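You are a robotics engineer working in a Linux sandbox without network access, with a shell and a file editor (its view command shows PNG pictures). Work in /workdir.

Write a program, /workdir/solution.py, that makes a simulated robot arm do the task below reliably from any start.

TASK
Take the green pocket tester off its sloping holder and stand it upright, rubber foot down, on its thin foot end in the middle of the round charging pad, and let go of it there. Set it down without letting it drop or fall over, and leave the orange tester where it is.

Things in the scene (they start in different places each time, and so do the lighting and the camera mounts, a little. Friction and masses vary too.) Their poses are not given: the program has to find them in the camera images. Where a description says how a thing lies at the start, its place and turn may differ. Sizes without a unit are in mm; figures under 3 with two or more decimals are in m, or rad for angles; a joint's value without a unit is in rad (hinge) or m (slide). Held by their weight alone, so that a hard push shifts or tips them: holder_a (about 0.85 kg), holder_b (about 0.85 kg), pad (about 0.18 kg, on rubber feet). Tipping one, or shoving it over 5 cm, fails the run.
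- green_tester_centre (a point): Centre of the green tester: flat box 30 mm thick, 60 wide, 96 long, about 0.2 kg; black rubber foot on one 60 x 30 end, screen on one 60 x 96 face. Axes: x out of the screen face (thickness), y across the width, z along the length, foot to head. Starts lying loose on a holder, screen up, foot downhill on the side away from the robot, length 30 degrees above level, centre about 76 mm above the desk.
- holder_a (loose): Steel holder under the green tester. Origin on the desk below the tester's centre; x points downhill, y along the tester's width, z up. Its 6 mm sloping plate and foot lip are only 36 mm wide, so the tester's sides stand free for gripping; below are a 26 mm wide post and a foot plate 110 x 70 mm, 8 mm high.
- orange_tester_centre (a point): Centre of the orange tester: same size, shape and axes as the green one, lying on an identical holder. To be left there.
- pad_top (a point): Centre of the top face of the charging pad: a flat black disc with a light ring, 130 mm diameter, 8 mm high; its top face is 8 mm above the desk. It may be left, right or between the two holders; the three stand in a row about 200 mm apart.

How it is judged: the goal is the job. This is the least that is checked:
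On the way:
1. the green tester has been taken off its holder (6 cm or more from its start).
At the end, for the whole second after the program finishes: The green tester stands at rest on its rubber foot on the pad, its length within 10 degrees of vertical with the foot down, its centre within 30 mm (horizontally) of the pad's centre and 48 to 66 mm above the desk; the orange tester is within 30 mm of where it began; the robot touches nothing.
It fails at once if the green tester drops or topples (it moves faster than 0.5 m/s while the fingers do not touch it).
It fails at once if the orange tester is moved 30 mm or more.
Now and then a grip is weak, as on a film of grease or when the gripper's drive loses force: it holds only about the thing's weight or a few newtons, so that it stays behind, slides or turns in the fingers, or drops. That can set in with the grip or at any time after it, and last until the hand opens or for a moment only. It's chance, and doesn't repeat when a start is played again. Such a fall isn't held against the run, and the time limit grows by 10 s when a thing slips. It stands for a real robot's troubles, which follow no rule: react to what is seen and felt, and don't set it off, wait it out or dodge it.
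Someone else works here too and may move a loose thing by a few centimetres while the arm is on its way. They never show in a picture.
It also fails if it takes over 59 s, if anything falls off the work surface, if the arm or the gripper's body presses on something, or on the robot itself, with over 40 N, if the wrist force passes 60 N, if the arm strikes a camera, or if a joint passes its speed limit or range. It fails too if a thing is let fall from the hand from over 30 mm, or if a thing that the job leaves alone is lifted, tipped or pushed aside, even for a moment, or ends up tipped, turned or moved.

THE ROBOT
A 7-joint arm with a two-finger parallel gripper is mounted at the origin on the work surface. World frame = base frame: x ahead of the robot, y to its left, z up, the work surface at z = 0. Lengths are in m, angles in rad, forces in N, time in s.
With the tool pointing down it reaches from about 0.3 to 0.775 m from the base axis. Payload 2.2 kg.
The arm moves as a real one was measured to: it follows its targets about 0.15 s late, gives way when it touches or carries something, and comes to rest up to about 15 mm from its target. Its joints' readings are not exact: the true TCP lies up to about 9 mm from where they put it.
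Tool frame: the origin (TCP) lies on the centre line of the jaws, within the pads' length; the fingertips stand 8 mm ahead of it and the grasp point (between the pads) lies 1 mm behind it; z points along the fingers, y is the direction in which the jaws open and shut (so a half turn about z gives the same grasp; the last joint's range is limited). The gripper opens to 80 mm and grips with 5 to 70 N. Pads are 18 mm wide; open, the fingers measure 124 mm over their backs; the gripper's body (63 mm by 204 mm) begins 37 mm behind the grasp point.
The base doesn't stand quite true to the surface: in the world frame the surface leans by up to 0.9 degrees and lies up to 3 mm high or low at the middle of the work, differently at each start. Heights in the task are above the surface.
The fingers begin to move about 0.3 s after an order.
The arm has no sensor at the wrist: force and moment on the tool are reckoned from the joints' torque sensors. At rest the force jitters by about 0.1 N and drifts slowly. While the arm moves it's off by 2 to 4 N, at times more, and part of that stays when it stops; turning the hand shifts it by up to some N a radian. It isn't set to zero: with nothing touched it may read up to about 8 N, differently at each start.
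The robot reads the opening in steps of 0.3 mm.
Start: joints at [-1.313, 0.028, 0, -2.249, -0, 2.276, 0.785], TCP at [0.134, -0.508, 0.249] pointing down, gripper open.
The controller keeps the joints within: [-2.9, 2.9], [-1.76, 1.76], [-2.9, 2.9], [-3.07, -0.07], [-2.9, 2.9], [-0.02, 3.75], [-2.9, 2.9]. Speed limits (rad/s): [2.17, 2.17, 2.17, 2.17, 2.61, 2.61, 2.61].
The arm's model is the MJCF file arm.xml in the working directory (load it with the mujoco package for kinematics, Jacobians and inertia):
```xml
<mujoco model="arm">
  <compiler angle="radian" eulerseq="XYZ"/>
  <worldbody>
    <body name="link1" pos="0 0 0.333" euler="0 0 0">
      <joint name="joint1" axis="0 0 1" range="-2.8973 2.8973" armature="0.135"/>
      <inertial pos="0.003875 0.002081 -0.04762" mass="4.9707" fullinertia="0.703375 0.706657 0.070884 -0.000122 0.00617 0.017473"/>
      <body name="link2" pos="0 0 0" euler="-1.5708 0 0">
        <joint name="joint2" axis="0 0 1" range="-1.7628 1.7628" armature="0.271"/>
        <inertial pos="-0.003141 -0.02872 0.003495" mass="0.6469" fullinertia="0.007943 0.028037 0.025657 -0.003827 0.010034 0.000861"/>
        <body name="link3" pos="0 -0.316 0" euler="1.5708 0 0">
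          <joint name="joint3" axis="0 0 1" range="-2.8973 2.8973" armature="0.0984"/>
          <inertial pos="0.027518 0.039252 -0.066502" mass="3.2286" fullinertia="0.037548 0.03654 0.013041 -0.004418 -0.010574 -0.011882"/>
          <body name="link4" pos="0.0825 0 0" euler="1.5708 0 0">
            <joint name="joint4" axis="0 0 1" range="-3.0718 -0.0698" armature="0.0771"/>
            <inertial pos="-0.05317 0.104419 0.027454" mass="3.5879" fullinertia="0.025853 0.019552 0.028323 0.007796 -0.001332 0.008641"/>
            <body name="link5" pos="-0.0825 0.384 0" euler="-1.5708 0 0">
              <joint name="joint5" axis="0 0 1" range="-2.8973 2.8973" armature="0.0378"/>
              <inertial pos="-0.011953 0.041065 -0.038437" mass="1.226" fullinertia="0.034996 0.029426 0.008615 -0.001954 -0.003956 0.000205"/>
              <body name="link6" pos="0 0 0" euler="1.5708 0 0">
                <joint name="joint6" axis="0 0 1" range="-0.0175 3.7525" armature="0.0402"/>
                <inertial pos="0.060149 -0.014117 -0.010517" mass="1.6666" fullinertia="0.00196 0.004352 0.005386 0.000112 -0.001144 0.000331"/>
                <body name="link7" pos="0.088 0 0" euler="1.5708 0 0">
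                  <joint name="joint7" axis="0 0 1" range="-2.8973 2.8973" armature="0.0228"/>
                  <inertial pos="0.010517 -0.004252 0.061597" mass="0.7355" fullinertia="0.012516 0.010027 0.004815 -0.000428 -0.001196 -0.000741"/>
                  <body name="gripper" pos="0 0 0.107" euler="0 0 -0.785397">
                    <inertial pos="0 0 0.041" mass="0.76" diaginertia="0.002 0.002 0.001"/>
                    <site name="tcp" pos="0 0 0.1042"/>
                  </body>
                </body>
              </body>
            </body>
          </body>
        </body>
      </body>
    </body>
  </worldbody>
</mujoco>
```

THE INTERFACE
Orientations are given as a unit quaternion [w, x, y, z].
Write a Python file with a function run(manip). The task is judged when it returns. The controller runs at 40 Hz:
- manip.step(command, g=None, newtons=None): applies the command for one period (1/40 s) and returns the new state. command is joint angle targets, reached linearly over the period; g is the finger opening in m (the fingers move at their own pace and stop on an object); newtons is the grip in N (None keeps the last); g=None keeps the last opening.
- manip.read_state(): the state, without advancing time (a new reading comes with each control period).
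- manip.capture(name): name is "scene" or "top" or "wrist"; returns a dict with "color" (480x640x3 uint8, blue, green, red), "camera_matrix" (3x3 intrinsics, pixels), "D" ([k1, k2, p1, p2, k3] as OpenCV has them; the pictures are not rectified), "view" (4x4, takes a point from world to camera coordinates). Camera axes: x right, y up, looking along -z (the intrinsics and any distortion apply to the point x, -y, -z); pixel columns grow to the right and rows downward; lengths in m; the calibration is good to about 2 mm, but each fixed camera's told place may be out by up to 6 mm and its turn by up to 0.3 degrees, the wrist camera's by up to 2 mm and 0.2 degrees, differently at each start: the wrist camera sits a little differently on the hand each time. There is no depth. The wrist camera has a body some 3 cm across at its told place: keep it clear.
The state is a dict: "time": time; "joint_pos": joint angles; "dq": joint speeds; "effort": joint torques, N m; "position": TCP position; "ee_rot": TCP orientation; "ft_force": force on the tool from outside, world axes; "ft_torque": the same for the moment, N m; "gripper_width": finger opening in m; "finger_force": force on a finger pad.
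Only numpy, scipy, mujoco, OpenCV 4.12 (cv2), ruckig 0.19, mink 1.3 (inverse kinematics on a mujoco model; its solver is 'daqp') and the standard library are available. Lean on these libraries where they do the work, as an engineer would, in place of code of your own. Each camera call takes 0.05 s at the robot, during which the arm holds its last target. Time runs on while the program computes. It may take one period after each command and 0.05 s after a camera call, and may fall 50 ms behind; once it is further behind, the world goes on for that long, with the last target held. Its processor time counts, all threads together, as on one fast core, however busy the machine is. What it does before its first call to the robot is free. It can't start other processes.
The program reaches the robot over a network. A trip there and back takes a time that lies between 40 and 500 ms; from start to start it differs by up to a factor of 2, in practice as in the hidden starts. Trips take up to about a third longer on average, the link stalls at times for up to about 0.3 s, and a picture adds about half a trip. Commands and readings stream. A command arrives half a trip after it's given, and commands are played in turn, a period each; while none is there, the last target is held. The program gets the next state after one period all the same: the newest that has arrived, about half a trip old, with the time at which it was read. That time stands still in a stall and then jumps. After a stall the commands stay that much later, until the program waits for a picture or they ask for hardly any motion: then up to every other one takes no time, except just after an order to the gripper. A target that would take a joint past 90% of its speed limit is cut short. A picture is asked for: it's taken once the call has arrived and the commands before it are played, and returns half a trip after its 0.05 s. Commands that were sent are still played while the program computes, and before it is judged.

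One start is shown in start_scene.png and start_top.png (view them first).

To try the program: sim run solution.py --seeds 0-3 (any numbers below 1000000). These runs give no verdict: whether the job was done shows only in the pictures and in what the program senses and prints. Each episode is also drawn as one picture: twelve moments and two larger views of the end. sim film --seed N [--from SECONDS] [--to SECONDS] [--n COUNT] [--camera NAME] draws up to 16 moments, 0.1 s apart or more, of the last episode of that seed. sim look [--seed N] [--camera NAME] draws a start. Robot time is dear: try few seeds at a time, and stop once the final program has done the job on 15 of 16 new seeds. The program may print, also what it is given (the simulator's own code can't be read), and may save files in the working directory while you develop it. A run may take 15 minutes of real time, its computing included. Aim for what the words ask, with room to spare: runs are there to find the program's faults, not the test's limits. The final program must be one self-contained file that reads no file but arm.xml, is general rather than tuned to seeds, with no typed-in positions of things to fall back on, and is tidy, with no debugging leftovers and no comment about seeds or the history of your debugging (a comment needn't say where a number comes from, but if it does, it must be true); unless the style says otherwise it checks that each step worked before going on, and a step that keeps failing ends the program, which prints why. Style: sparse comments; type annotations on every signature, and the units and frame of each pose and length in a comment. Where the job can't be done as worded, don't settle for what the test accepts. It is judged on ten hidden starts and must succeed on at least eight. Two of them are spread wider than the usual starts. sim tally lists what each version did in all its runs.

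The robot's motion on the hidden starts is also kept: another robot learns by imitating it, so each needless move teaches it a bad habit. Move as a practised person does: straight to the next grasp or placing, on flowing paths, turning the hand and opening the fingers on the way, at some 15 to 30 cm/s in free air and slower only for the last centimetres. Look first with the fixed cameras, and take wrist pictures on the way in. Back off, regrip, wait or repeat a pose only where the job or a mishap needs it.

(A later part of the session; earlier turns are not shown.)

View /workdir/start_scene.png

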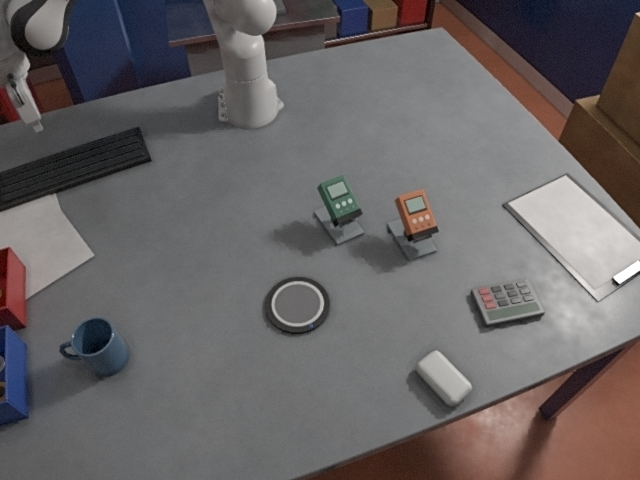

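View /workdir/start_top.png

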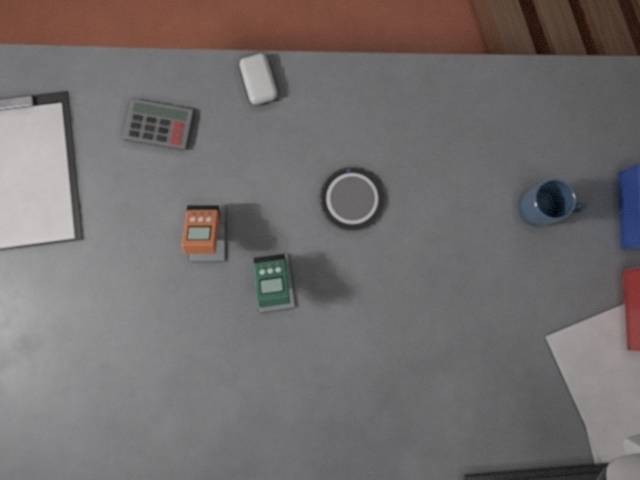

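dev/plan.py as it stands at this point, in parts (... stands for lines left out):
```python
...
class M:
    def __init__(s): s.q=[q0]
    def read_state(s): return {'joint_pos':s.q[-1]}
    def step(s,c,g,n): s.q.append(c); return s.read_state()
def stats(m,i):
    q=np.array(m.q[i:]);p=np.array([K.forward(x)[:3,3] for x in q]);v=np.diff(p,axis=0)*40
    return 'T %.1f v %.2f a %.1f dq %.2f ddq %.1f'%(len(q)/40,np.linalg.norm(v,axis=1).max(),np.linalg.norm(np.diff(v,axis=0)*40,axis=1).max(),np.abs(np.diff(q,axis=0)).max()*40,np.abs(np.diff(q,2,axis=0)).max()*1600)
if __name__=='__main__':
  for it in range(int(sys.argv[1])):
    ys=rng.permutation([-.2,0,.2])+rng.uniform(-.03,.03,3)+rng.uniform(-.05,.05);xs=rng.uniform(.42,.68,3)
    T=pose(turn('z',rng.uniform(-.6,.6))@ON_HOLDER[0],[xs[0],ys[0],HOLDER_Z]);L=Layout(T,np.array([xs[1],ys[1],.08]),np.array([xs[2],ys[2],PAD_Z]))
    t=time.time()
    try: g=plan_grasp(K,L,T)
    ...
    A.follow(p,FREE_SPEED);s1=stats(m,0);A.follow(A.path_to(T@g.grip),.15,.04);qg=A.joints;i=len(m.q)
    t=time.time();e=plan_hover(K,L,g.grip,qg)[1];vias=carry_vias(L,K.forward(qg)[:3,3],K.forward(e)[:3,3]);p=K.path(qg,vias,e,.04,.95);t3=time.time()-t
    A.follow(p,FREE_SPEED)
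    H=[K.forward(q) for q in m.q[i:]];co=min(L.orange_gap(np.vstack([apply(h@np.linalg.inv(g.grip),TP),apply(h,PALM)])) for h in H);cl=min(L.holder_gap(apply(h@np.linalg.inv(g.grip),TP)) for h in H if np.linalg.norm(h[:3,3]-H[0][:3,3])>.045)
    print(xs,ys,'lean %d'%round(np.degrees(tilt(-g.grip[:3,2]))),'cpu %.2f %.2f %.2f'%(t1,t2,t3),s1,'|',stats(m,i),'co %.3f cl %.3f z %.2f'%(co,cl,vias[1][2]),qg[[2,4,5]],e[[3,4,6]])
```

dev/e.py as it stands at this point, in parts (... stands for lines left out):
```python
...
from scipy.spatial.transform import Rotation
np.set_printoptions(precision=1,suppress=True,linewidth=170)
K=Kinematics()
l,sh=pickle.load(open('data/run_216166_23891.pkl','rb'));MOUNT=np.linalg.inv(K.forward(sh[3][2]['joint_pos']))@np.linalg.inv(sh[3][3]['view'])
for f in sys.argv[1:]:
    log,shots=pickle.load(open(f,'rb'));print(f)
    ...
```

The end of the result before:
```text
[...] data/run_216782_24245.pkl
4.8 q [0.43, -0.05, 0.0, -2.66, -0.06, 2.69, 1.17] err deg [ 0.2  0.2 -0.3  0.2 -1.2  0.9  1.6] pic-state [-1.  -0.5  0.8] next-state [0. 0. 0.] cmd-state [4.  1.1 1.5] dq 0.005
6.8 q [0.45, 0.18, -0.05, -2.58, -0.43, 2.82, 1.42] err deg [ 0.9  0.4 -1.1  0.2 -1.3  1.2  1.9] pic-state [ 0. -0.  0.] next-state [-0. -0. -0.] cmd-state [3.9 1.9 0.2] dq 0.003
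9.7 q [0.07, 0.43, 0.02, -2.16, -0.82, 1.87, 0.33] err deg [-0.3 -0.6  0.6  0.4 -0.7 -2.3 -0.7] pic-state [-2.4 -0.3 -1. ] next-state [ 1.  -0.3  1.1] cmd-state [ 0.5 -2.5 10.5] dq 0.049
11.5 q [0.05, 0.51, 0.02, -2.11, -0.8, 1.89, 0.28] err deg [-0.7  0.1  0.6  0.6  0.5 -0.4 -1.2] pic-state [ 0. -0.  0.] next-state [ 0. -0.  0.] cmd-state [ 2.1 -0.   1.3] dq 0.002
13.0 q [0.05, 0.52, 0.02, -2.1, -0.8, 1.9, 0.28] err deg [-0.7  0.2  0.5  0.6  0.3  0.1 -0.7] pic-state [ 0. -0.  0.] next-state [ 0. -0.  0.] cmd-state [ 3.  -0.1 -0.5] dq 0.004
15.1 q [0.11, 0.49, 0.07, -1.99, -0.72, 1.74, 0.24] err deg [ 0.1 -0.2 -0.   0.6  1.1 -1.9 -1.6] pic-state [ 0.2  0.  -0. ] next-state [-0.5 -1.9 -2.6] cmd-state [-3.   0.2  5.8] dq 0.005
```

```bash
cd /workdir; python - <<'E'
import re
s=open('solution.py').read()
def rep(a,b,n=1):
    global s
    assert s.count(a)>=1,a
    s=s.replace(a,b)
def between(a,b,new):
    global s
    i=s.index(a);j=s.index(b,i);s=s[:i]+new+s[j:]
rep("RING_RADIUS = 0.049  # m, to the middle of the pad's light ring","RING_INNER, RING_OUTER = 0.046, 0.052  # m, radii of the pad's light ring")
rep("HOVER = 0.04 ","HOVER = 0.045 ")
rep("ATTEMPTS = 4\n","STICTION = np.radians([0.75, 0.25, 0.75, 0.2, 1.0, 1.3, 1.5])  # by which each joint stops short of its target\nATTEMPTS = 4\n")
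rep("import itertools\n","import copy\nimport itertools\n")
between("class Picture:","    def project(",'''class Picture:
    def __init__(self, shot: dict[str, Any]) -> None:
        self.matrix = np.asarray(shot["camera_matrix"], float)
        self.distortion = np.asarray(shot["D"], float)
        self.view = np.diag([1.0, -1.0, -1.0, 1.0]) @ shot["view"]  # world to OpenCV camera frame, m
        self.eye = np.linalg.inv(self.view)[:3, 3]  # m, world
        colour = cv2.GaussianBlur(shot["color"], (0, 0), 0.8).astype(np.float32)
        channels = cv2.split(colour)
        self.grey = sum(channels) / 3
        # The grey desk fills most of any picture, so it gives the white balance.
        gain = np.median((self.grey[::8, ::8, None] + 1) / (colour[::8, ::8] + 1), axis=(0, 1))
        self.channels = [c * float(np.clip(k, 0.9, 1.1)) for c, k in zip(channels, gain)]
        blue, green, red = self.channels
        self.tint = green - np.maximum(red, blue)  # positive only on the tester's colour
        self.chroma = green - 0.5 * (red + blue)  # linear, for placing edges

    def for_orange(self) -> Picture:
        """The same picture, set to find the orange tester instead of the green one."""
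        other, (blue, green, red) = copy.copy(self), self.channels
        other.tint, other.chroma = 0.4 * np.minimum(red - green, 2 * (green - blue)), 0.4 * (red - blue)
        return other

''')
rep("def find_blob(pic: Picture, colour: Array, level: float, height: float)","def find_blob(pic: Picture, height: float)")
rep("(colour > np.maximum(level * pic.grey, 5))","(pic.tint > np.maximum(0.07 * pic.grey, 4))")
rep("colour.ravel()","pic.tint.ravel()")
rep("find_blob(pic, pic.green, 0.07, ","find_blob(pic, ")
rep("chroma, green, grey = (sample(image, lines) for image in (pic.chroma, pic.green, pic.grey))\n    is_green = green >","chroma, tint, grey = (sample(image, lines) for image in (pic.chroma, pic.tint, pic.grey))\n    coloured = tint >")
rep("is_green","coloured");rep("green_beyond","colour_beyond");rep("colour with no green further out","colour with none further out")
rep("shape of the green patch","shape of the coloured patch");rep("Points of the green outline","Points of the body's outline")
rep('''"""The green tester's pose and fit, found''','''"""A tester's pose and fit, found''')
rep("shrink the green outline","shrink the body's outline")
rep("SEATED = np.array([0.008, 0.008, 0.3, 0.02, 0.02, 0.004])","SEATED = np.array([0.006, 0.006, 0.3, 0.02, 0.02, 0.004])")
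rep("GRIPPED = np.array([0.01, 0.3, 0.01,","GRIPPED = np.array([0.015, 0.3, 0.015,")
rep("def faces_seen(",'''def settled(tester: Array) -> Array | None:
    """The pose turned into the way of resting that it is close to, if there is one."""
    for (rot, _), flip in itertools.product(ANY_REST, (np.eye(3), turn("z", np.pi))):
        left = tester[:3, :3] @ (rot @ flip).T
        if tilt(left[:, 2]) < np.radians(12):
            return pose(turn("z", azimuth(left[:, 0])) @ rot @ flip, tester[:3, 3])
    return None


def faces_seen(''')
between("def locate_orange(","# ---------------------------------------------------------------- arm",'''def fit_ring(pic: Picture, shade: Array, centre: Array, level: float) -> tuple[Array, float]:
    """Refine the ring's centre (m, world), expected at a height level (m); also the share of it seen."""
    angles = np.linspace(0, 2 * np.pi, 120, endpoint=False)
    spokes = np.column_stack([np.cos(angles), np.sin(angles), 0 * angles])
    pitch = 0.0005  # m
    radii = RING_OUTER + pitch * np.arange(-18, 19)
    profile = sample(shade, pic.project(centre + spokes[:, None] * radii[:, None]))
    drop = np.nan_to_num(profile[:, :-8] - profile[:, 8:])
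    # Step outwards from the light ring to the dark rim, not from the ring's middle to a shadow.
    drop[profile[:, 8:] > np.nan_to_num(profile[:, -3:].mean(axis=1), nan=np.inf)[:, None] + drop] = 0
    rows, best = np.arange(len(angles)), drop.argmax(axis=1)
    window = np.exp(profile[rows[:, None], best[:, None] + np.arange(9)])
    found = (drop[rows, best] > 0.2) & np.isfinite(window).all(axis=1)
    if found.sum() < 15:
        return centre, 0.0
    window = window[found] - window[found, -1:]
    edge = radii[best[found]] + pitch * (np.clip(window / window[:, :1], 0, 1).sum(axis=1) - 0.5)
    points = centre + spokes[found] * edge[:, None]

    def misses(c: Array) -> Array:
        """Distance (mm) from the ring of the points, slid along their rays to the height of c."""
        slid = pic.eye + (points - pic.eye) * (c[2] - pic.eye[2]) / (centre[2] - pic.eye[2])
        return 1000 * (np.linalg.norm(slid - c, axis=1) - RING_OUTER)

    close = pic.scale(centre) > 1500  # only from close by does the ring's size tell its height
    fit = least_squares(lambda c: np.append(misses(c), (60 if close else 1e5) * (c[2] - level)), centre,
                        loss="soft_l1", f_scale=0.3, xtol=1e-5)
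    return fit.x, float(np.sum(np.abs(misses(fit.x)) < (0.8 if close else 1.8)) / len(angles))


def locate_pad(pic: Picture, near: Array, within: float, tester: Array | None = None) -> tuple[Array, float]:
    """The centre of the pad's top within a distance (m) of a point (m, world), and the share of its ring seen.

    tester is the pose of a tester that may hide part of it.
    """
    shade = np.log(pic.grey + 10)
    if tester is not None:
        hidden = sum(render(pic, tester, corners, 1.0, np.zeros(2), shade.shape) for corners in (BODY, RUBBER))
        shade[cv2.dilate(hidden, np.ones((1 + int(0.003 * pic.scale(tester[:3, 3])),) * 2, np.uint8)) > 0] = np.nan
    cell = 0.002  # m
    half = int(PAD_RADIUS / cell) + 2
    ticks = cell * np.arange(-int(within / cell) - half, int(within / cell) + half + 1)
    grid = near + np.stack([*np.meshgrid(ticks, ticks), np.zeros((len(ticks),) * 2)], axis=-1)
    slopes = np.nan_to_num(np.gradient(sample(shade, pic.project(grid))))
    slopes /= np.hypot(*slopes) + 0.08
    # Going outwards, the shade rises onto the ring, falls off it, and rises again at the pad's edge.
    outward = cell * np.mgrid[-half:half + 1, -half:half + 1]
    radius = np.hypot(*outward) + 1e-9
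    steps = sum(sign * np.exp(-((radius - r) / 0.003) ** 2)
                for sign, r in ((0.6, RING_INNER), (-1.0, RING_OUTER), (0.5, PAD_RADIUS)))
    score = sum(cv2.filter2D(slope, -1, steps * axis / radius) for slope, axis in zip(slopes, outward))
    inside = np.s_[half:-half, half:-half]
    centre, share = grid[inside][np.unravel_index(score[inside].argmax(), score[inside].shape)], 0.0
    for _ in range(3):
        centre, share = fit_ring(pic, shade, centre, near[2])
    return centre, share if abs(centre[2] - PAD_Z) < 0.028 else 0.0


''')
rep("np.maximum(0, 0.3 - np.minimum","np.maximum(0, 0.2 - np.minimum");rep("joints[3] + 1.3","joints[3] + 1.1")
rep('''        self.sag = np.zeros(7)  # command minus reading, at rest
''','''        self.lead = np.zeros(7)  # added to the command against stiction
        self.sag = np.zeros(7)  # added to the command against the error left at rest
''')
rep("self.manip.step(self.joints + self.sag, ","self.manip.step(self.joints + self.lead + self.sag, ")
rep('''            self.joints = spline(np.interp(out.new_position[0], clock, shares))
''','''            target = spline(np.interp(out.new_position[0], clock, shares))
            self.lead = np.clip(self.lead + 3 * (target - self.joints), -STICTION, STICTION)
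            self.joints = target
''')
between("# Points on the hand in m","@dataclass\nclass Grasp",'''# Points on the hand in m, tool frame; the finger's are for a closed hand.
BODY_OF_HAND = np.vstack([lattice([-0.0315, -0.102, -0.038], [0.0315, 0.102, -0.038], (7, 15, 1)),
                          lattice([-0.0315, -0.102, -0.10], [0.0315, 0.102, -0.06], (2, 9, 3)),
                          lattice([0.053, -0.035, -0.10], [0.083, -0.005, -0.07])])  # with the wrist camera
FINGER = np.vstack([lattice([-0.009, 0.0, -0.008], [0.009, 0.012, 0.008], (3, 2, 2)),
                    lattice([-0.011, 0.0, -0.036], [0.011, 0.022, -0.02], (3, 2, 2))])
PALM_DEPTH = 0.026  # m that the tester may reach from the TCP towards the palm

# The holder as boxes (low corner, high corner) in m: plate and lip in the tester frame, post and foot in its own.
PLATE = [([-0.021, -0.018, -0.054], [-0.015, 0.018, 0.048]), ([-0.021, -0.018, -0.054], [0.0, 0.018, -0.048])]
STAND = [([-0.02, -0.013, 0.0], [0.01, 0.013, 0.055]), ([-0.055, -0.035, 0.0], [0.055, 0.035, 0.008])]


def holder_gap(seat: Array, points: Array, loaded: bool) -> float:
    """Least distance (m) from points (m, world) to a holder, with or without a tester at the pose seat."""
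    base = pose(turn("z", azimuth(seat[:3, 0])), seat[:3, 3] - HOLDER_Z * UP)
    gaps = []
    for frame, boxes in ((seat, PLATE + [(-HALF, HALF)] * loaded), (base, STAND)):
        local = apply(np.linalg.inv(frame), points)
        for low, high in boxes:
            beyond = np.maximum(low - local, local - high)
            gaps.append(np.linalg.norm(np.maximum(beyond, 0), axis=1) + np.minimum(beyond.max(axis=1), 0))
    return float(np.min(gaps))


@dataclass
class Layout:
    seat: Array  # pose of the green tester as it lay on its holder
    orange: Array  # pose of the orange tester
    pad: Array  # m, world: centre of the pad's top

    def crowding(self, hand: Array, opening: float) -> float:
        """Cost of a hand pose that comes close to things or to the desk; opening in m."""
        finger = FINGER + [0, opening / 2, 0]
        fingers, body = apply(hand, np.vstack([finger, finger * [1, -1, 1]])), apply(hand, BODY_OF_HAND)
        both = np.vstack([fingers, body])
        shortfalls = [0.022 - holder_gap(self.orange, body, True), 0.018 - holder_gap(self.orange, fingers, True),
                      0.012 - holder_gap(self.seat, both, False),
                      0.02 - body[:, 2].min(), 2 * (0.005 - fingers[:, 2].min())]
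        return float(np.sum((np.maximum(shortfalls, 0) / 0.009) ** 2))


''')
between("    ready: Array  # joints","def upright(",'''    opening: float  # m between the open fingers
    ready: Array  # joints at the standoff


''')
between("    options = []\n    for quarter, lean","    best_cost, best",'''    options = []
    # Small positive leans let the wrist camera see the pad past the held tester.
    leans = {15: 0.3, 25: 0.0, 35: 0.15, 45: 1.3, 55: 2.5, -15: 2.5, -30: 2.5, -45: 3.0, -55: 3.5}  # degrees: cost
    for quarter, (degrees, cost) in itertools.product(range(4), leans.items()):
        lean = np.radians(degrees)
        depth, width = (HALF[1], 2 * HALF[0]) if quarter % 2 else (HALF[0], 2 * HALF[1])
        centred = pose(turn("z", quarter * np.pi / 2) @ turn("y", lean) @ turn("x", np.pi), 0.02 * UP)
        deep = backed(centred, depth * abs(np.sin(lean)) + (HALF[2] - 0.02) * np.cos(lean) - PALM_DEPTH)
        hand = tester @ deep
        if tilt(-hand[:3, 2]) > np.radians(58) or abs(hand[2, 1]) > 0.7:
            continue
        variants = []
        for back, play in ((0.0, 0.02), (0.005, 0.02), (0.0, 0.014), (0.005, 0.014)):  # m
            crowding = max(layout.crowding(backed(hand, back + d), width + play) for d in (0.0, 0.025))
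            variants.append((crowding + 80 * (back + 0.02 - play), backed(deep, back), width + play))
            if crowding < 0.3:
                break
        crowding, grip, opening = min(variants, key=lambda variant: variant[0])
        options.append((cost + crowding + 2 * abs(hand[2, 1]), grip, width, opening))
''')
rep("for cost, grip, width in sorted","for cost, grip, width, opening in sorted");rep("Grasp(grip, width, ready)","Grasp(grip, width, opening, ready)")
rep("min(best_cost, 12.0)","min(best_cost, 14.0)")
rep('''    room = min(0.115, *(np.linalg.norm((p - layout.orange)[:2]) - 0.005 for p in (start, end)))  # m
''','''    orange = layout.orange[:2, 3]
    room = min(0.12, *(np.linalg.norm(p[:2] - orange) - 0.005 for p in (start, end)))  # m
''')
rep("points - layout.orange[:2]","points - orange")
between("        found = locate_tester(pics, [ON","    def perform(",'''        green = locate_tester(pics, [ON_HOLDER], SEATED)
        orange = locate_tester([pic.for_orange() for pic in pics], [ON_HOLDER], SEATED)
        pads = [locate_pad(pic, np.array([0.52, 0.0, PAD_Z]), 0.4) for pic in pics]
        pads = [centre for centre, share in pads if share > 0.6]
        if green is None or orange is None or not pads:
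            raise Failure("the two testers and the pad are not all in view")
        self.tester = green[0]  # latest pose of the green tester
        self.layout = Layout(green[0], orange[0], np.mean(pads, axis=0))
        self.mount = np.eye(4)  # the hand's pose in the wrist camera's frame, m; measured when gripping

''')
between("    def see_resting(","    def see_held(",'''    def see_resting(self, pic: Picture, guess: Array, spread: Array) -> float:
        """Update the pose of the loose tester, which may have been moved, from a wrist picture; returns the fit."""
        moved = (pose(turn("z", angle) @ guess[:3, :3], guess[:3, 3] + offset)
                 for angle in (-0.25, 0.0, 0.25) for offset in lattice([-0.06, -0.06, 0], [0.06, 0.06, 0], (9, 9, 1)))
        tester, quality = track_tester(pic, guess, moved, spread, np.eye(3))
        if quality > GOOD_FIT:
            self.tester = tester
        return quality

''')
rep("hand, held = self.arm.hand, np.linalg.inv(grip)","hand, held = np.linalg.inv(pic.view) @ self.mount, np.linalg.inv(grip)")
rep("if quality < 0.6:","if quality < GOOD_FIT:");rep("if quality > 0.6:","if quality > GOOD_FIT:")
rep("\n# How far a guess may be off","\nGOOD_FIT = 0.6  # share of the outline that must agree\n\n# How far a guess may be off")
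rep("locate_pad(pic, self.layout.pad, 0.07)","locate_pad(pic, self.layout.pad, 0.07, self.tester)")
between("            expected = self.tester\n","            grasp = plan_grasp(self.kin, self.layout, self.tester)\n            self.arm.op",'''            pic, expected, resting = self.arm.look(), self.tester, settled(self.tester)
            crowding = self.layout.crowding(expected @ grasp.grip, grasp.opening)
            quality = 0.0 if resting is None else self.see_resting(pic, resting, SEATED)
            if quality < 0.75 and max(quality, self.see_resting(pic, expected, FREE)) <= GOOD_FIT:
                raise Mishap("the tester is not where it was seen")
            shift = self.tester[:3, 3] - expected[:3, 3]
            if expected is self.layout.seat:
                self.layout.seat = self.tester.copy()
                if np.linalg.norm(shift) < 0.018:  # a calibration error, which the neighbour shares
                    self.layout.orange = shifted(self.layout.orange, shift)
            hand = self.tester @ grasp.grip
            in_line = np.linalg.norm(shift) < 0.05 and np.abs(self.tester - expected).max() < 0.35
            if (in_line and self.layout.crowding(hand, grasp.opening) < crowding + 1.5
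                    and self.kin.exact(hand, self.arm.joints) is not None):
                return grasp
''')
rep('''            grip = self.see_held(pic, grasp.grip)
''','''            grip = self.see_held(pic, grasp.grip)
''')
rep('''            pic = arm.look(touching=True)
            arm.wait(1.2''','''            pic = arm.look(touching=True)
            self.mount = pic.view @ arm.hand
            arm.wait(1.2''')
rep("if not self.see_resting(pic):\n            raise Mishap(\"the tester is not where it was set","if self.see_resting(pic, self.tester, FREE) <= GOOD_FIT:\n            raise Mishap(\"the tester is not where it was set")
rep("                self.on_holder = abs(self.tester[2, 3] - HOLDER_Z) < 0.015 and abs(self.tester[2, 2] - np.sin(SLOPE)) < 0.1\n","")
rep("done=0.95","done=0.9")
open('solution.py','w').write(s)
s=open('dev/plan.py').read()
s=s.replace("np.array([xs[1],ys[1],.08])","pose(turn('z',rng.uniform(-.5,.5))@ON_HOLDER[0],[xs[1],ys[1],HOLDER_Z])").replace("L.orange_gap(np.vstack([apply(h@np.linalg.inv(g.grip),TP),apply(h,PALM)]))","holder_gap(L.orange,np.vstack([apply(h@np.linalg.inv(g.grip),TP),apply(h,BODY_OF_HAND)]),True)").replace("L.holder_gap(apply(h@np.linalg.inv(g.grip),TP))","holder_gap(T,apply(h@np.linalg.inv(g.grip),TP),False)").replace("rng.uniform(-.03,.03,3)+rng.uniform(-.05,.05)","rng.uniform(-.06,.06,3)+rng.uniform(-.02,.02)").replace(".04,.95",".04,.9")
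s=s.replace("s.q.append(c)","s.q.append(A.joints)")
open('dev/plan.py','w').write(s)
E
OMP_NUM_THREADS=1 python dev/plan.py 40
cat > dev/replay.py <<'E'
import sys,pickle,glob,time;sys.path.insert(0,'.')
from solution import *
np.set_printoptions(precision=1,suppress=True,linewidth=170)
K=Kinematics()
l,sh=pickle.load(open('data/run_216166_23891.pkl','rb'));MOUNT=Picture(sh[3][3]).view@K.forward(sh[3][2]['joint_pos'])
for f in sys.argv[1:]:
    log,shots=pickle.load(open(f,'rb'));P=[Picture(s[3]) for s in shots[:2]];t=time.time()
    g=locate_tester(P,[ON_HOLDER],SEATED);o=locate_tester([p.for_orange() for p in P],[ON_HOLDER],SEATED);pads=[locate_pad(p,np.array([.52,0,PAD_Z]),.4) for p in P]
    print(f,'%.2f'%(time.time()-t),*[(1000*x[0][:3,3],round(np.degrees(azimuth(x[0][:3,0]))),round(x[1],2)) for x in(g,o)],*[(1000*p,round(s,2)) for p,s in pads])
    pad=np.mean([p[0] for p in pads],0)
    T,q=fit_tester([Picture(shots[2][3])],g[0],SEATED);print('   pre',1000*T[:3,3],np.degrees(np.arcsin(T[2,:3])),round(np.degrees(azimuth(T[:3,0])),1),round(q,2));grip=None
    for n,i,s,shot in shots[3:]:
        if n!='wrist':continue
        p=Picture(shot);H=np.linalg.inv(p.view)@MOUNT
        if s['gripper_width']<.075 or grip is None:
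            if np.linalg.norm(H[:3,3]-T[:3,3])<.04 and grip is None: grip=np.linalg.inv(T)@H
            if grip is None: continue
            T,q=fit_tester([p],H@np.linalg.inv(grip),GRIPPED,H[:3,:3]);grip=np.linalg.inv(T)@H
        else: T,q=fit_tester([p],T,FREE)
        t=time.time();r=locate_pad(p,pad,.07,T) if np.linalg.norm(T[:2,3]-pad[:2])<.07 else (pad*0,0)
        print('   %.1f'%s['time'],'q %.2f'%q,1000*T[:3,3],'tilt %.1f'%np.degrees(tilt(T[:3,2])),1000*grip[:3,3],'%.1f'%np.degrees(tilt(-grip[:3,2])),'pad',1000*r[0],'%.2f'%r[1],'%.2f s'%(time.time()-t))
E
OMP_NUM_THREADS=1 python dev/replay.py data/run*
```

```text
[0.58 0.61 0.56] [ 0.16 -0.24  0.05] lean 25 cpu 0.10 0.04 0.04 T 3.9 v 0.28 a 2.5 dq 1.38 ddq 30.2 | T 2.3 v 0.20 a 1.2 dq 1.13 ddq 22.6 co 0.176 cl 0.023 z 0.17 [ 0.06 -0.63  3.52] [-1.76 -0.    0.79]
[0.64 0.56 0.5 ] [ 0.03  0.13 -0.19] lean 25 cpu 0.10 0.03 0.05 T 3.3 v 0.28 a 0.8 dq 0.72 ddq 5.8 | T 2.3 v 0.24 a 1.2 dq 1.13 ddq 9.5 co 0.019 cl 0.036 z 0.17 [-0.12  0.27  3.44] [-1.9  -0.    0.79]
[0.68 0.68 0.6 ] [ 0.02  0.21 -0.19] lean 25 cpu 0.06 0.03 0.05 T 3.3 v 0.28 a 0.8 dq 0.90 ddq 7.4 | T 2.4 v 0.22 a 1.3 dq 1.13 ddq 9.3 co 0.069 cl 0.036 z 0.17 [ 0.2  -0.17  3.37] [-1.42 -0.    0.79]
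[0.65 0.66 0.51] [ 0.03  0.2  -0.22] lean 25 cpu 0.05 0.03 0.04 T 3.3 v 0.28 a 1.1 dq 1.06 ddq 17.2 | T 2.4 v 0.24 a 1.2 dq 1.11 ddq 9.7 co 0.058 cl 0.036 z 0.17 [ 0.04 -0.09  3.44] [-1.78 -0.    0.79]
[0.58 0.44 0.64] [-0.23 -0.02  0.24] lean 35 cpu 0.20 0.02 0.12 T 2.7 v 0.26 a 0.8 dq 0.89 ddq 2.0 | T 3.2 v 0.25 a 1.2 dq 1.05 ddq 6.3 co 0.102 cl 0.035 z 0.17 [0.17 0.84 2.85] [-1.23  0.42  1.56]
[0.63 0.48 0.43] [ 0.15 -0.22 -0.04] lean 25 cpu 0.08 0.04 0.05 T 4.2 v 0.28 a 1.2 dq 1.25 ddq 7.7 | T 2.2 v 0.23 a 1.2 dq 1.11 ddq 10.3 co 0.049 cl 0.032 z 0.17 [-0.46  0.29  3.36] [-2.27 -0.    0.79]
[0.66 0.51 0.45] [-0.   -0.24  0.21] lean 25 cpu 0.05 0.03 0.04 T 3.3 v 0.28 a 0.8 dq 1.06 ddq 12.0 | T 2.3 v 0.25 a 1.2 dq 1.08 ddq 9.9 co 0.107 cl 0.037 z 0.17 [ 0.18 -0.23  3.39] [-2.06 -0.    0.79]
[0.68 0.67 0.54] [ 0.06 -0.2   0.2 ] lean 25 cpu 0.05 0.03 0.04 T 3.5 v 0.28 a 0.8 dq 1.04 ddq 9.3 | T 2.2 v 0.22 a 1.3 dq 1.15 ddq 8.6 co 0.103 cl 0.035 z 0.17 [ 0.3  -0.17  3.34] [-1.71 -0.    0.79]
[0.66 0.45 0.61] [ 0.24 -0.2   0.04] lean 25 cpu 0.05 0.03 0.04 T 3.9 v 0.28 a 0.8 dq 0.94 ddq 7.2 | T 2.3 v 0.22 a 1.3 dq 1.13 ddq 9.8 co 0.188 cl 0.027 z 0.17 [ 0.23 -0.08  3.31] [-1.52 -0.    0.79]
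[0.67 0.65 0.63] [-0.17  0.24  0.04] lean 25 cpu 0.05 0.03 0.04 T 2.9 v 0.27 a 0.8 dq 0.67 ddq 3.9 | T 2.3 v 0.23 a 1.3 dq 1.14 ddq 10.2 co 0.092 cl 0.035 z 0.17 [ 0.32 -0.11  3.32] [-1.37 -0.    0.79]
[0.66 0.43 0.61] [ 0.05 -0.23  0.2 ] lean 25 cpu 0.05 0.03 0.04 T 3.4 v 0.28 a 0.8 dq 0.90 ddq 11.9 | T 2.4 v 0.22 a 1.0 dq 1.16 ddq 8.5 co 0.197 cl 0.034 z 0.17 [ 0.07 -0.11  3.41] [-1.32 -0.    0.79]
[0.44 0.64 0.44] [ 0.16  0.05 -0.18] lean 45 cpu 0.13 0.02 0.05 T 3.4 v 0.28 a 0.8 dq 0.71 ddq 1.8 | T 2.7 v 0.24 a 1.2 dq 1.09 ddq 10.6 co 0.104 cl 0.036 z 0.17 [-0.09 -0.86  3.01] [-1.81 -0.    0.79]
[0.48 0.45 0.49] [ 0.02 -0.21  0.18] lean 35 cpu 0.06 0.03 0.04 T 3.0 v 0.27 a 0.9 dq 0.89 ddq 3.8 | T 2.5 v 0.19 a 1.5 dq 1.21 ddq 34.5 co 0.099 cl 0.034 z 0.17 [-0.34 -0.5   3.47] [-1.74 -0.    0.79]
[0.58 0.67 0.52] [-0.18 -0.01  0.2 ] lean 25 cpu 0.12 0.04 0.05 T 3.0 v 0.27 a 1.1 dq 1.21 ddq 16.0 | T 2.6 v 0.25 a 1.2 dq 1.09 ddq 6.9 co 0.038 cl 0.033 z 0.17 [ 0.42 -0.48  3.42] [-1.8  -0.    0.79]
[0.63 0.53 0.64] [ 0.14 -0.23  0.03] lean 35 cpu 0.14 0.03 0.06 T 3.6 v 0.28 a 0.8 dq 0.68 ddq 1.6 | T 2.2 v 0.22 a 1.1 dq 1.12 ddq 9.8 co 0.146 cl 0.035 z 0.17 [-0.16 -0.75  2.78] [-1.34  0.33  1.34]
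[0.45 0.64 0.44] [ 0.24 -0.21  0.04] lean 45 cpu 0.10 0.02 0.04 T 3.6 v 0.28 a 0.8 dq 0.70 ddq 1.5 | T 2.3 v 0.22 a 1.0 dq 1.14 ddq 8.5 co 0.158 cl 0.034 z 0.17 [-0.1  -0.67  2.94] [-1.97 -0.    0.79]
[0.64 0.65 0.55] [-0.15  0.02  0.17] lean 25 cpu 0.05 0.03 0.05 T 2.8 v 0.27 a 0.8 dq 0.62 ddq 7.1 | T 2.5 v 0.24 a 1.2 dq 1.00 ddq 10.3 co 0.029 cl 0.030 z 0.17 [ 0.04 -0.08  3.42] [-1.69 -0.    0.79]
[0.67 0.66 0.61] [ 0.17  0.05 -0.16] lean 55 cpu 0.24 0.02 0.12 T 3.8 v 0.28 a 0.8 dq 0.61 ddq 2.0 | T 2.5 v 0.27 a 1.2 dq 0.93 ddq 5.4 co 0.019 cl 0.039 z 0.22 [0.01 0.02 2.52] [-1.47 -0.74  0.03]
[0.66 0.57 0.57] [-0.18  0.02  0.16] lean 25 cpu 0.05 0.03 0.05 T 2.8 v 0.28 a 0.8 dq 0.71 ddq 2.0 | T 2.7 v 0.27 a 1.1 dq 1.07 ddq 6.9 co 0.055 cl 0.038 z 0.22 [-0.12  0.12  3.37] [-1.62 -0.    0.79]
[0.62 0.67 0.57] [-0.07 -0.16  0.19] lean 25 cpu 0.05 0.03 0.05 T 3.2 v 0.27 a 0.9 dq 1.21 ddq 14.0 | T 2.5 v 0.23 a 1.2 dq 1.12 ddq 10.5 co 0.015 cl 0.035 z 0.17 [-0.06  0.24  3.49] [-1.56 -0.    0.79]
[0.44 0.55 0.61] [ 0.18 -0.17  0.03] lean 45 cpu 0.19 0.02 0.08 T 3.5 v 0.28 a 0.8 dq 0.72 ddq 1.6 | T 2.5 v 0.22 a 1.0 dq 1.10 ddq 9.2 co 0.078 cl 0.035 z 0.17 [-0.06 -0.8   2.91] [-1.29  0.4   1.32]
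[0.54 0.66 0.62] [ 0.04 -0.23  0.2 ] lean 35 cpu 0.25 0.02 0.08 T 3.2 v 0.27 a 0.8 dq 0.77 ddq 1.5 | T 2.8 v 0.22 a 1.6 dq 1.05 ddq 20.9 co 0.143 cl 0.034 z 0.17 [0.21 1.36 3.07] [-1.24 -0.33  0.21]
[0.46 0.6  0.5 ] [-0.05 -0.16  0.22] lean 45 cpu 0.12 0.02 0.05 T 2.8 v 0.27 a 0.8 dq 0.67 ddq 1.8 | T 2.6 v 0.23 a 1.5 dq 1.13 ddq 19.0 co 0.064 cl 0.034 z 0.17 [0.16 0.79 3.08] [-1.44 -0.    0.79]
[0.63 0.55 0.68] [ 0.22 -0.26 -0.  ] lean 35 cpu 0.19 0.03 0.10 T 3.9 v 0.28 a 0.8 dq 0.68 ddq 1.6 | T 2.4 v 0.23 a 1.2 dq 0.99 ddq 7.8 co 0.141 cl 0.036 z 0.17 [-0.17 -0.69  2.81] [-1.24  0.42  1.55]
[0.66 0.44 0.64] [-0.2   0.04  0.22] lean 25 cpu 0.15 0.03 0.07 T 2.8 v 0.27 a 0.8 dq 0.61 ddq 3.9 | T 2.6 v 0.25 a 1.2 dq 1.01 ddq 7.6 co 0.142 cl 0.036 z 0.17 [ 0.2  -0.14  3.36] [-1.19  0.17  1.2 ]
[0.6  0.63 0.63] [-0.22  0.17  0.03] lean 25 cpu 0.05 0.03 0.04 T 2.6 v 0.27 a 0.8 dq 0.98 ddq 11.3 | T 2.4 v 0.23 a 1.2 dq 1.14 ddq 9.4 co 0.072 cl 0.035 z 0.17 [ 0.11 -0.27  3.45] [-1.43  0.09  0.98]
[0.53 0.42 0.61] [-0.03 -0.23  0.19] lean 35 cpu 0.23 0.02 0.07 T 3.0 v 0.27 a 0.8 dq 0.84 ddq 1.9 | T 2.9 v 0.23 a 1.1 dq 1.06 ddq 17.1 co 0.084 cl 0.033 z 0.17 [0.15 1.42 3.02] [-1.3  -0.33  0.22]
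[0.67 0.67 0.55] [ 0.24  0.05 -0.16] lean 25 cpu 0.05 0.03 0.05 T 3.9 v 0.28 a 0.8 dq 0.98 ddq 4.8 | T 2.6 v 0.26 a 1.2 dq 0.91 ddq 6.4 co 0.026 cl 0.029 z 0.17 [-0.04  0.02  3.31] [-1.71 -0.    0.79]
[0.57 0.44 0.52] [ 0.05 -0.17  0.19] lean 15 cpu 0.11 0.04 0.04 T 5.0 v 0.28 a 3.3 dq 1.47 ddq 20.1 | T 2.4 v 0.20 a 1.3 dq 1.09 ddq 9.6 co 0.129 cl 0.016 z 0.17 [-0.82  0.51  3.47] [-1.98 -0.    0.79]
[0.6  0.63 0.65] [ 0.01 -0.17  0.17] lean 35 cpu 0.17 0.03 0.11 T 3.1 v 0.28 a 0.9 dq 0.53 ddq 2.4 | T 2.4 v 0.22 a 0.9 dq 1.09 ddq 7.1 co 0.047 cl 0.034 z 0.17 [0.14 0.23 3.25] [-1.25  0.42  1.55]
[0.68 0.51 0.46] [ 0.02 -0.15  0.22] lean 25 cpu 0.05 0.03 0.05 T 3.4 v 0.28 a 0.8 dq 1.08 ddq 6.0 | T 2.4 v 0.25 a 1.2 dq 1.08 ddq 9.5 co 0.071 cl 0.024 z 0.17 [-0.21  0.17  3.37] [-1.98 -0.    0.79]
[0.47 0.64 0.57] [ 0.2  -0.25  0.02] lean 45 cpu 0.11 0.02 0.05 T 3.5 v 0.28 a 0.8 dq 0.69 ddq 1.5 | T 2.5 v 0.22 a 1.0 dq 1.14 ddq 8.9 co 0.141 cl 0.033 z 0.17 [-0.11 -0.59  3.02] [-1.34  0.14  0.96]
[0.51 0.51 0.67] [ 0.23 -0.21 -0.03] lean 35 cpu 0.18 0.02 0.09 T 3.8 v 0.28 a 0.8 dq 0.69 ddq 1.5 | T 2.6 v 0.23 a 1.1 dq 0.93 ddq 8.7 co 0.104 cl 0.034 z 0.17 [-0.13 -1.05  2.84] [-1.31  0.43  1.54]
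[0.57 0.42 0.61] [ 0.03 -0.18  0.2 ] lean 35 cpu 0.13 0.03 0.08 T 3.1 v 0.28 a 0.9 dq 0.64 ddq 2.0 | T 2.6 v 0.21 a 1.2 dq 1.04 ddq 13.8 co 0.098 cl 0.032 z 0.17 [0.39 0.91 3.26] [-1.34  0.33  1.34]
[0.57 0.6  0.46] [-0.03 -0.15  0.24] lean 35 cpu 0.10 0.03 0.05 T 3.0 v 0.27 a 0.8 dq 0.66 ddq 1.6 | T 2.5 v 0.23 a 1.2 dq 1.10 ddq 8.9 co 0.032 cl 0.035 z 0.17 [-0.35 -0.73  3.26] [-1.8  -0.    0.79]
[0.54 0.49 0.44] [-0.02  0.17 -0.16] lean 35 cpu 0.11 0.02 0.04 T 3.0 v 0.28 a 0.8 dq 0.74 ddq 1.9 | T 2.5 v 0.21 a 1.0 dq 1.11 ddq 10.8 co 0.060 cl 0.037 z 0.17 [-0.16 -1.28  2.98] [-2.01 -0.    0.79]
[0.61 0.59 0.61] [-0.26 -0.02  0.18] lean 25 cpu 0.05 0.03 0.06 T 2.5 v 0.27 a 0.8 dq 0.70 ddq 1.9 | T 3.0 v 0.27 a 1.0 dq 1.01 ddq 5.3 co 0.056 cl 0.038 z 0.22 [-0.11  0.16  3.4 ] [-1.38 -0.    0.79]
[0.46 0.64 0.63] [-0.19 -0.04  0.18] lean 45 cpu 0.22 0.02 0.13 T 2.3 v 0.27 a 0.8 dq 0.61 ddq 1.7 | T 2.8 v 0.24 a 1.1 dq 1.12 ddq 8.9 co 0.046 cl 0.033 z 0.17 [0.12 0.48 3.09] [-1.2   0.51  1.52]
[0.66 0.63 0.47] [ 0.23 -0.15  0.04] lean 25 cpu 0.05 0.03 0.04 T 3.9 v 0.28 a 0.8 dq 1.03 ddq 6.6 | T 2.2 v 0.25 a 1.3 dq 1.10 ddq 9.5 co 0.109 cl 0.022 z 0.17 [-0.05  0.04  3.35] [-2.15 -0.    0.79]
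[0.42 0.5  0.68] [-0.03  0.15 -0.16] lean 45 cpu 0.29 0.02 0.15 T 2.7 v 0.27 a 0.8 dq 0.69 ddq 2.2 | T 3.0 v 0.22 a 1.4 dq 1.11 ddq 27.1 co 0.054 cl 0.034 z 0.17 [-0.46 -0.81  3.19] [-1.2   0.6   1.69]
data/run_216166_23891.pkl 0.50 (array([550.3, 178.8,  75.7]), -21, 0.96) (array([556.2,  13.4,  76.4]), 20, 1.0) (array([ 648. , -107.9,    8. ]), 0.23) (array([ 642.3, -106.8,    8. ]), 0.88)
   pre [552.  181.   84.1] [60.1  0.1 29.9] -20.4 1.0
   8.4 q 1.00 [550.6 180.6  83.1] tilt 59.5 [-4.8 -2.  19.7] 24.8 pad [ 0. -0.  0.] 0.00 0.00 s
   9.9 q 1.00 [550.  179.5  83.3] tilt 59.6 [-4.8 -0.4 19.5] 25.0 pad [ 0. -0.  0.] 0.00 0.00 s
   14.1 q 1.00 [ 656.  -108.3   98.4] tilt 1.6 [-5.4 -0.5 19.2] 24.8 pad [ 652.6 -117.2   15.6] 0.40 0.02 s
   15.3 q 1.00 [ 656.  -108.3   98.3] tilt 1.6 [-5.3 -0.5 19.1] 24.9 pad [ 652.6 -117.2   15.6] 0.40 0.02 s
   19.3 q 1.00 [ 653.5 -110.1   64.7] tilt 1.4 [-5.2 -0.5 19.1] 24.9 pad [ 651.9 -116.6   15.2] 0.56 0.02 s
   22.1 q 0.97 [ 653.3 -110.1   63.6] tilt 1.0 [-5.2 -0.5 19.1] 24.9 pad [ 652.2 -118.2   15.5] 0.69 0.02 s
data/run_216166_35796.pkl 0.34 (array([523.1,   3.3,  73.2]), 28, 1.0) (array([516.6, 208.4,  72.7]), 6, 1.0) (array([ 604.3, -143.1,    8. ]), 0.96) (array([ 613.7, -150.3,    8. ]), 0.95)
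   pre [523.9  -4.5  80.1] [59.4 -0.3 30.6] 28.1 0.95
   8.8 q 1.00 [523.6  -4.7  80.5] tilt 58.5 [-4.8 -0.9 17.6] 23.5 pad [ 0. -0.  0.] 0.00 0.00 s
   10.3 q 1.00 [523.1  -3.8  80.3] tilt 58.5 [-4.7 -2.2 17.9] 23.6 pad [ 0. -0.  0.] 0.00 0.00 s
   14.6 q 1.00 [ 601.3 -135.4   98.8] tilt 1.9 [-4.5 -2.3 18.5] 23.3 pad [ 613.2 -158.6   15.2] 0.29 0.02 s
   15.9 q 1.00 [ 601.5 -135.5   98.7] tilt 1.9 [-4.5 -2.3 18.6] 23.3 pad [ 613.2 -158.6   15.2] 0.29 0.02 s
   20.0 q 1.00 [ 603.  -136.8   62.4] tilt 2.5 [-4.5 -2.3 18.6] 23.2 pad [ 613.2 -157.7   15. ] 0.21 0.02 s
   23.0 q 0.98 [ 603.7 -137.2   61.5] tilt 1.5 [-4.5 -2.3 18.6] 23.2 pad [ 612.8 -159.4   15.2] 0.68 0.02 s
data/run_216778_12367.pkl 0.33 (array([ 574.9, -267.2,   76.3]), -12, 1.0) (array([551.2,  21.9,  77.5]), -16, 1.0) (array([677.6, 200.9,   8. ]), 0.97) (array([672. , 203.7,   8. ]), 0.69)
   pre [ 582.9 -270.6   85.1] [59.7 -0.3 30.3] -10.6 0.94
   5.4 q 0.89 [ 582.1 -269.3   85.8] tilt 59.6 [ 3.9 -0.8 22.2] 46.0 pad [0. 0. 0.] 0.00 0.00 s
   8.7 q 0.94 [676.1 200.7  84.7] tilt 3.1 [ 3.5 -0.9 22. ] 46.4 pad [686.1 193.1  11.8] 0.26 0.02 s
   10.5 q 0.95 [673.8 201.9  61.2] tilt 0.1 [ 3.4 -0.9 22. ] 46.1 pad [685.4 194.1  11.2] 0.38 0.02 s
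   12.6 q 0.87 [673.  201.2  58. ] tilt 1.7 [ 3.4 -0.9 22. ] 46.1 pad [684.6 193.1   8.9] 0.42 0.02 s
data/run_216782_24245.pkl 0.37 (array([422.9, 183.6,  72.4]), 6, 0.99) (array([ 571.7, -209. ,   75.7]), -34, 1.0) (array([451. , -89.6,   8. ]), 0.54) (array([451.4, -93.4,   8. ]), 0.62)
   pre [430.2 182.9  81.3] [60.  -0.2 30. ] 7.7 0.45
   6.8 q 0.90 [427.4 184.3  82.4] tilt 60.2 [ 3.8 -1.9 18.9] 54.7 pad [ 0. -0.  0.] 0.00 0.00 s
   9.7 q 0.85 [456.5 -87.1  85.5] tilt 2.8 [ 1.3 -2.  18.4] 52.3 pad [461.9 -91.7  11. ] 0.26 0.03 s
   11.5 q 0.85 [462.7 -94.   65.6] tilt 0.9 [ 2.7 -1.1 18.9] 53.3 pad [461.8 -91.5  10.4] 0.30 0.03 s
   13.0 q 0.87 [461.8 -93.9  60.8] tilt 1.4 [ 2.8 -1.1 18.9] 53.5 pad [462.  -91.4  10.4] 0.32 0.02 s
   15.1 q 0.88 [461.5 -94.8  58.5] tilt 0.9 [ 2.8 -1.1 18.9] 53.5 pad [462.7 -94.1  10.8] 0.64 0.02 s
data/run_216785_8312.pkl 0.36 (array([ 521.5, -186.7,   75.7]), 5, 0.97) (array([545.8,  45.5,  76.9]), -8, 1.0) (array([605.3, 244.9,   8. ]), 0.33) (array([594.1, 248.4,   8. ]), 0.42)
   pre [ 521.2 -194.4   77.7] [60.1 -0.3 29.9] 5.8 0.74
   5.7 q 1.00 [ 520.2 -192.7   80.2] tilt 60.2 [ 0.5 -3.3 21.1] 54.3 pad [0. 0. 0.] 0.00 0.00 s
   9.3 q 1.00 [599.6 252.8  84.1] tilt 3.0 [ 0.4 -0.6 21.2] 54.5 pad [627.7 214.6   8. ] 0.00 0.01 s
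   11.2 q 0.90 [608.6 235.3  69.4] tilt 0.5 [ 3.2 -0.7 22.4] 56.1 pad [629.7 216.6   8. ] 0.00 0.01 s
   13.1 q 0.87 [609.1 236.   69.1] tilt 2.5 [ 3.2 -0.7 22.4] 56.1 pad [628.2 238.9  25.7] 0.54 0.03 s
data/run_216798_31740.pkl 0.35 (array([555.8,  49.5,  73.2]), -4, 1.0) (array([591.8, 148.9,  72.8]), -3, 1.0) (array([ 427.8, -186. ,    8. ]), 0.5) (array([ 433.1, -182.5,    8. ]), 0.98)
   pre [560.8  54.3  82.8] [60.6  0.1 29.4] -3.7 1.0
   7.2 q 0.92 [559.6  54.2  82.1] tilt 60.5 [ 3.9 -2.4 24.9] 24.2 pad [ 0. -0.  0.] 0.00 0.00 s
   10.1 q 1.00 [561.1  44.6  83. ] tilt 59.3 [ 3.9 -2.4 24.9] 24.2 pad [ 0. -0.  0.] 0.00 0.00 s
   12.1 q 1.00 [559.   48.6  81.9] tilt 59.9 [ 3.9 -2.4 24.9] 24.2 pad [ 0. -0.  0.] 0.00 0.00 s
   14.0 q 0.93 [556.6  49.4  82.3] tilt 60.8 [ 7.2 -1.2 24.1] 35.9 pad [ 0. -0.  0.] 0.00 0.00 s
   16.9 q 0.96 [ 430.5 -200.4   85.6] tilt 4.6 [ 7.2 -1.1 23.9] 36.4 pad [ 418.2 -169.1    5.6] 0.61 0.02 s
   18.9 q 0.96 [ 416.4 -164.2   57.6] tilt 1.1 [ 7.2 -1.  23.9] 36.5 pad [ 419.7 -169.5    7.8] 0.51 0.02 s
   20.1 q 0.96 [ 416.4 -164.2   57.4] tilt 1.2 [ 7.1 -1.1 24. ] 36.4 pad [ 419.7 -169.5    7.7] 0.51 0.02 s
   22.2 q 0.95 [ 414.1 -165.6   55.4] tilt 1.0 [ 7.1 -1.1 24. ] 36.4 pad [ 418.8 -171.5    7.4] 0.70 0.02 s
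```

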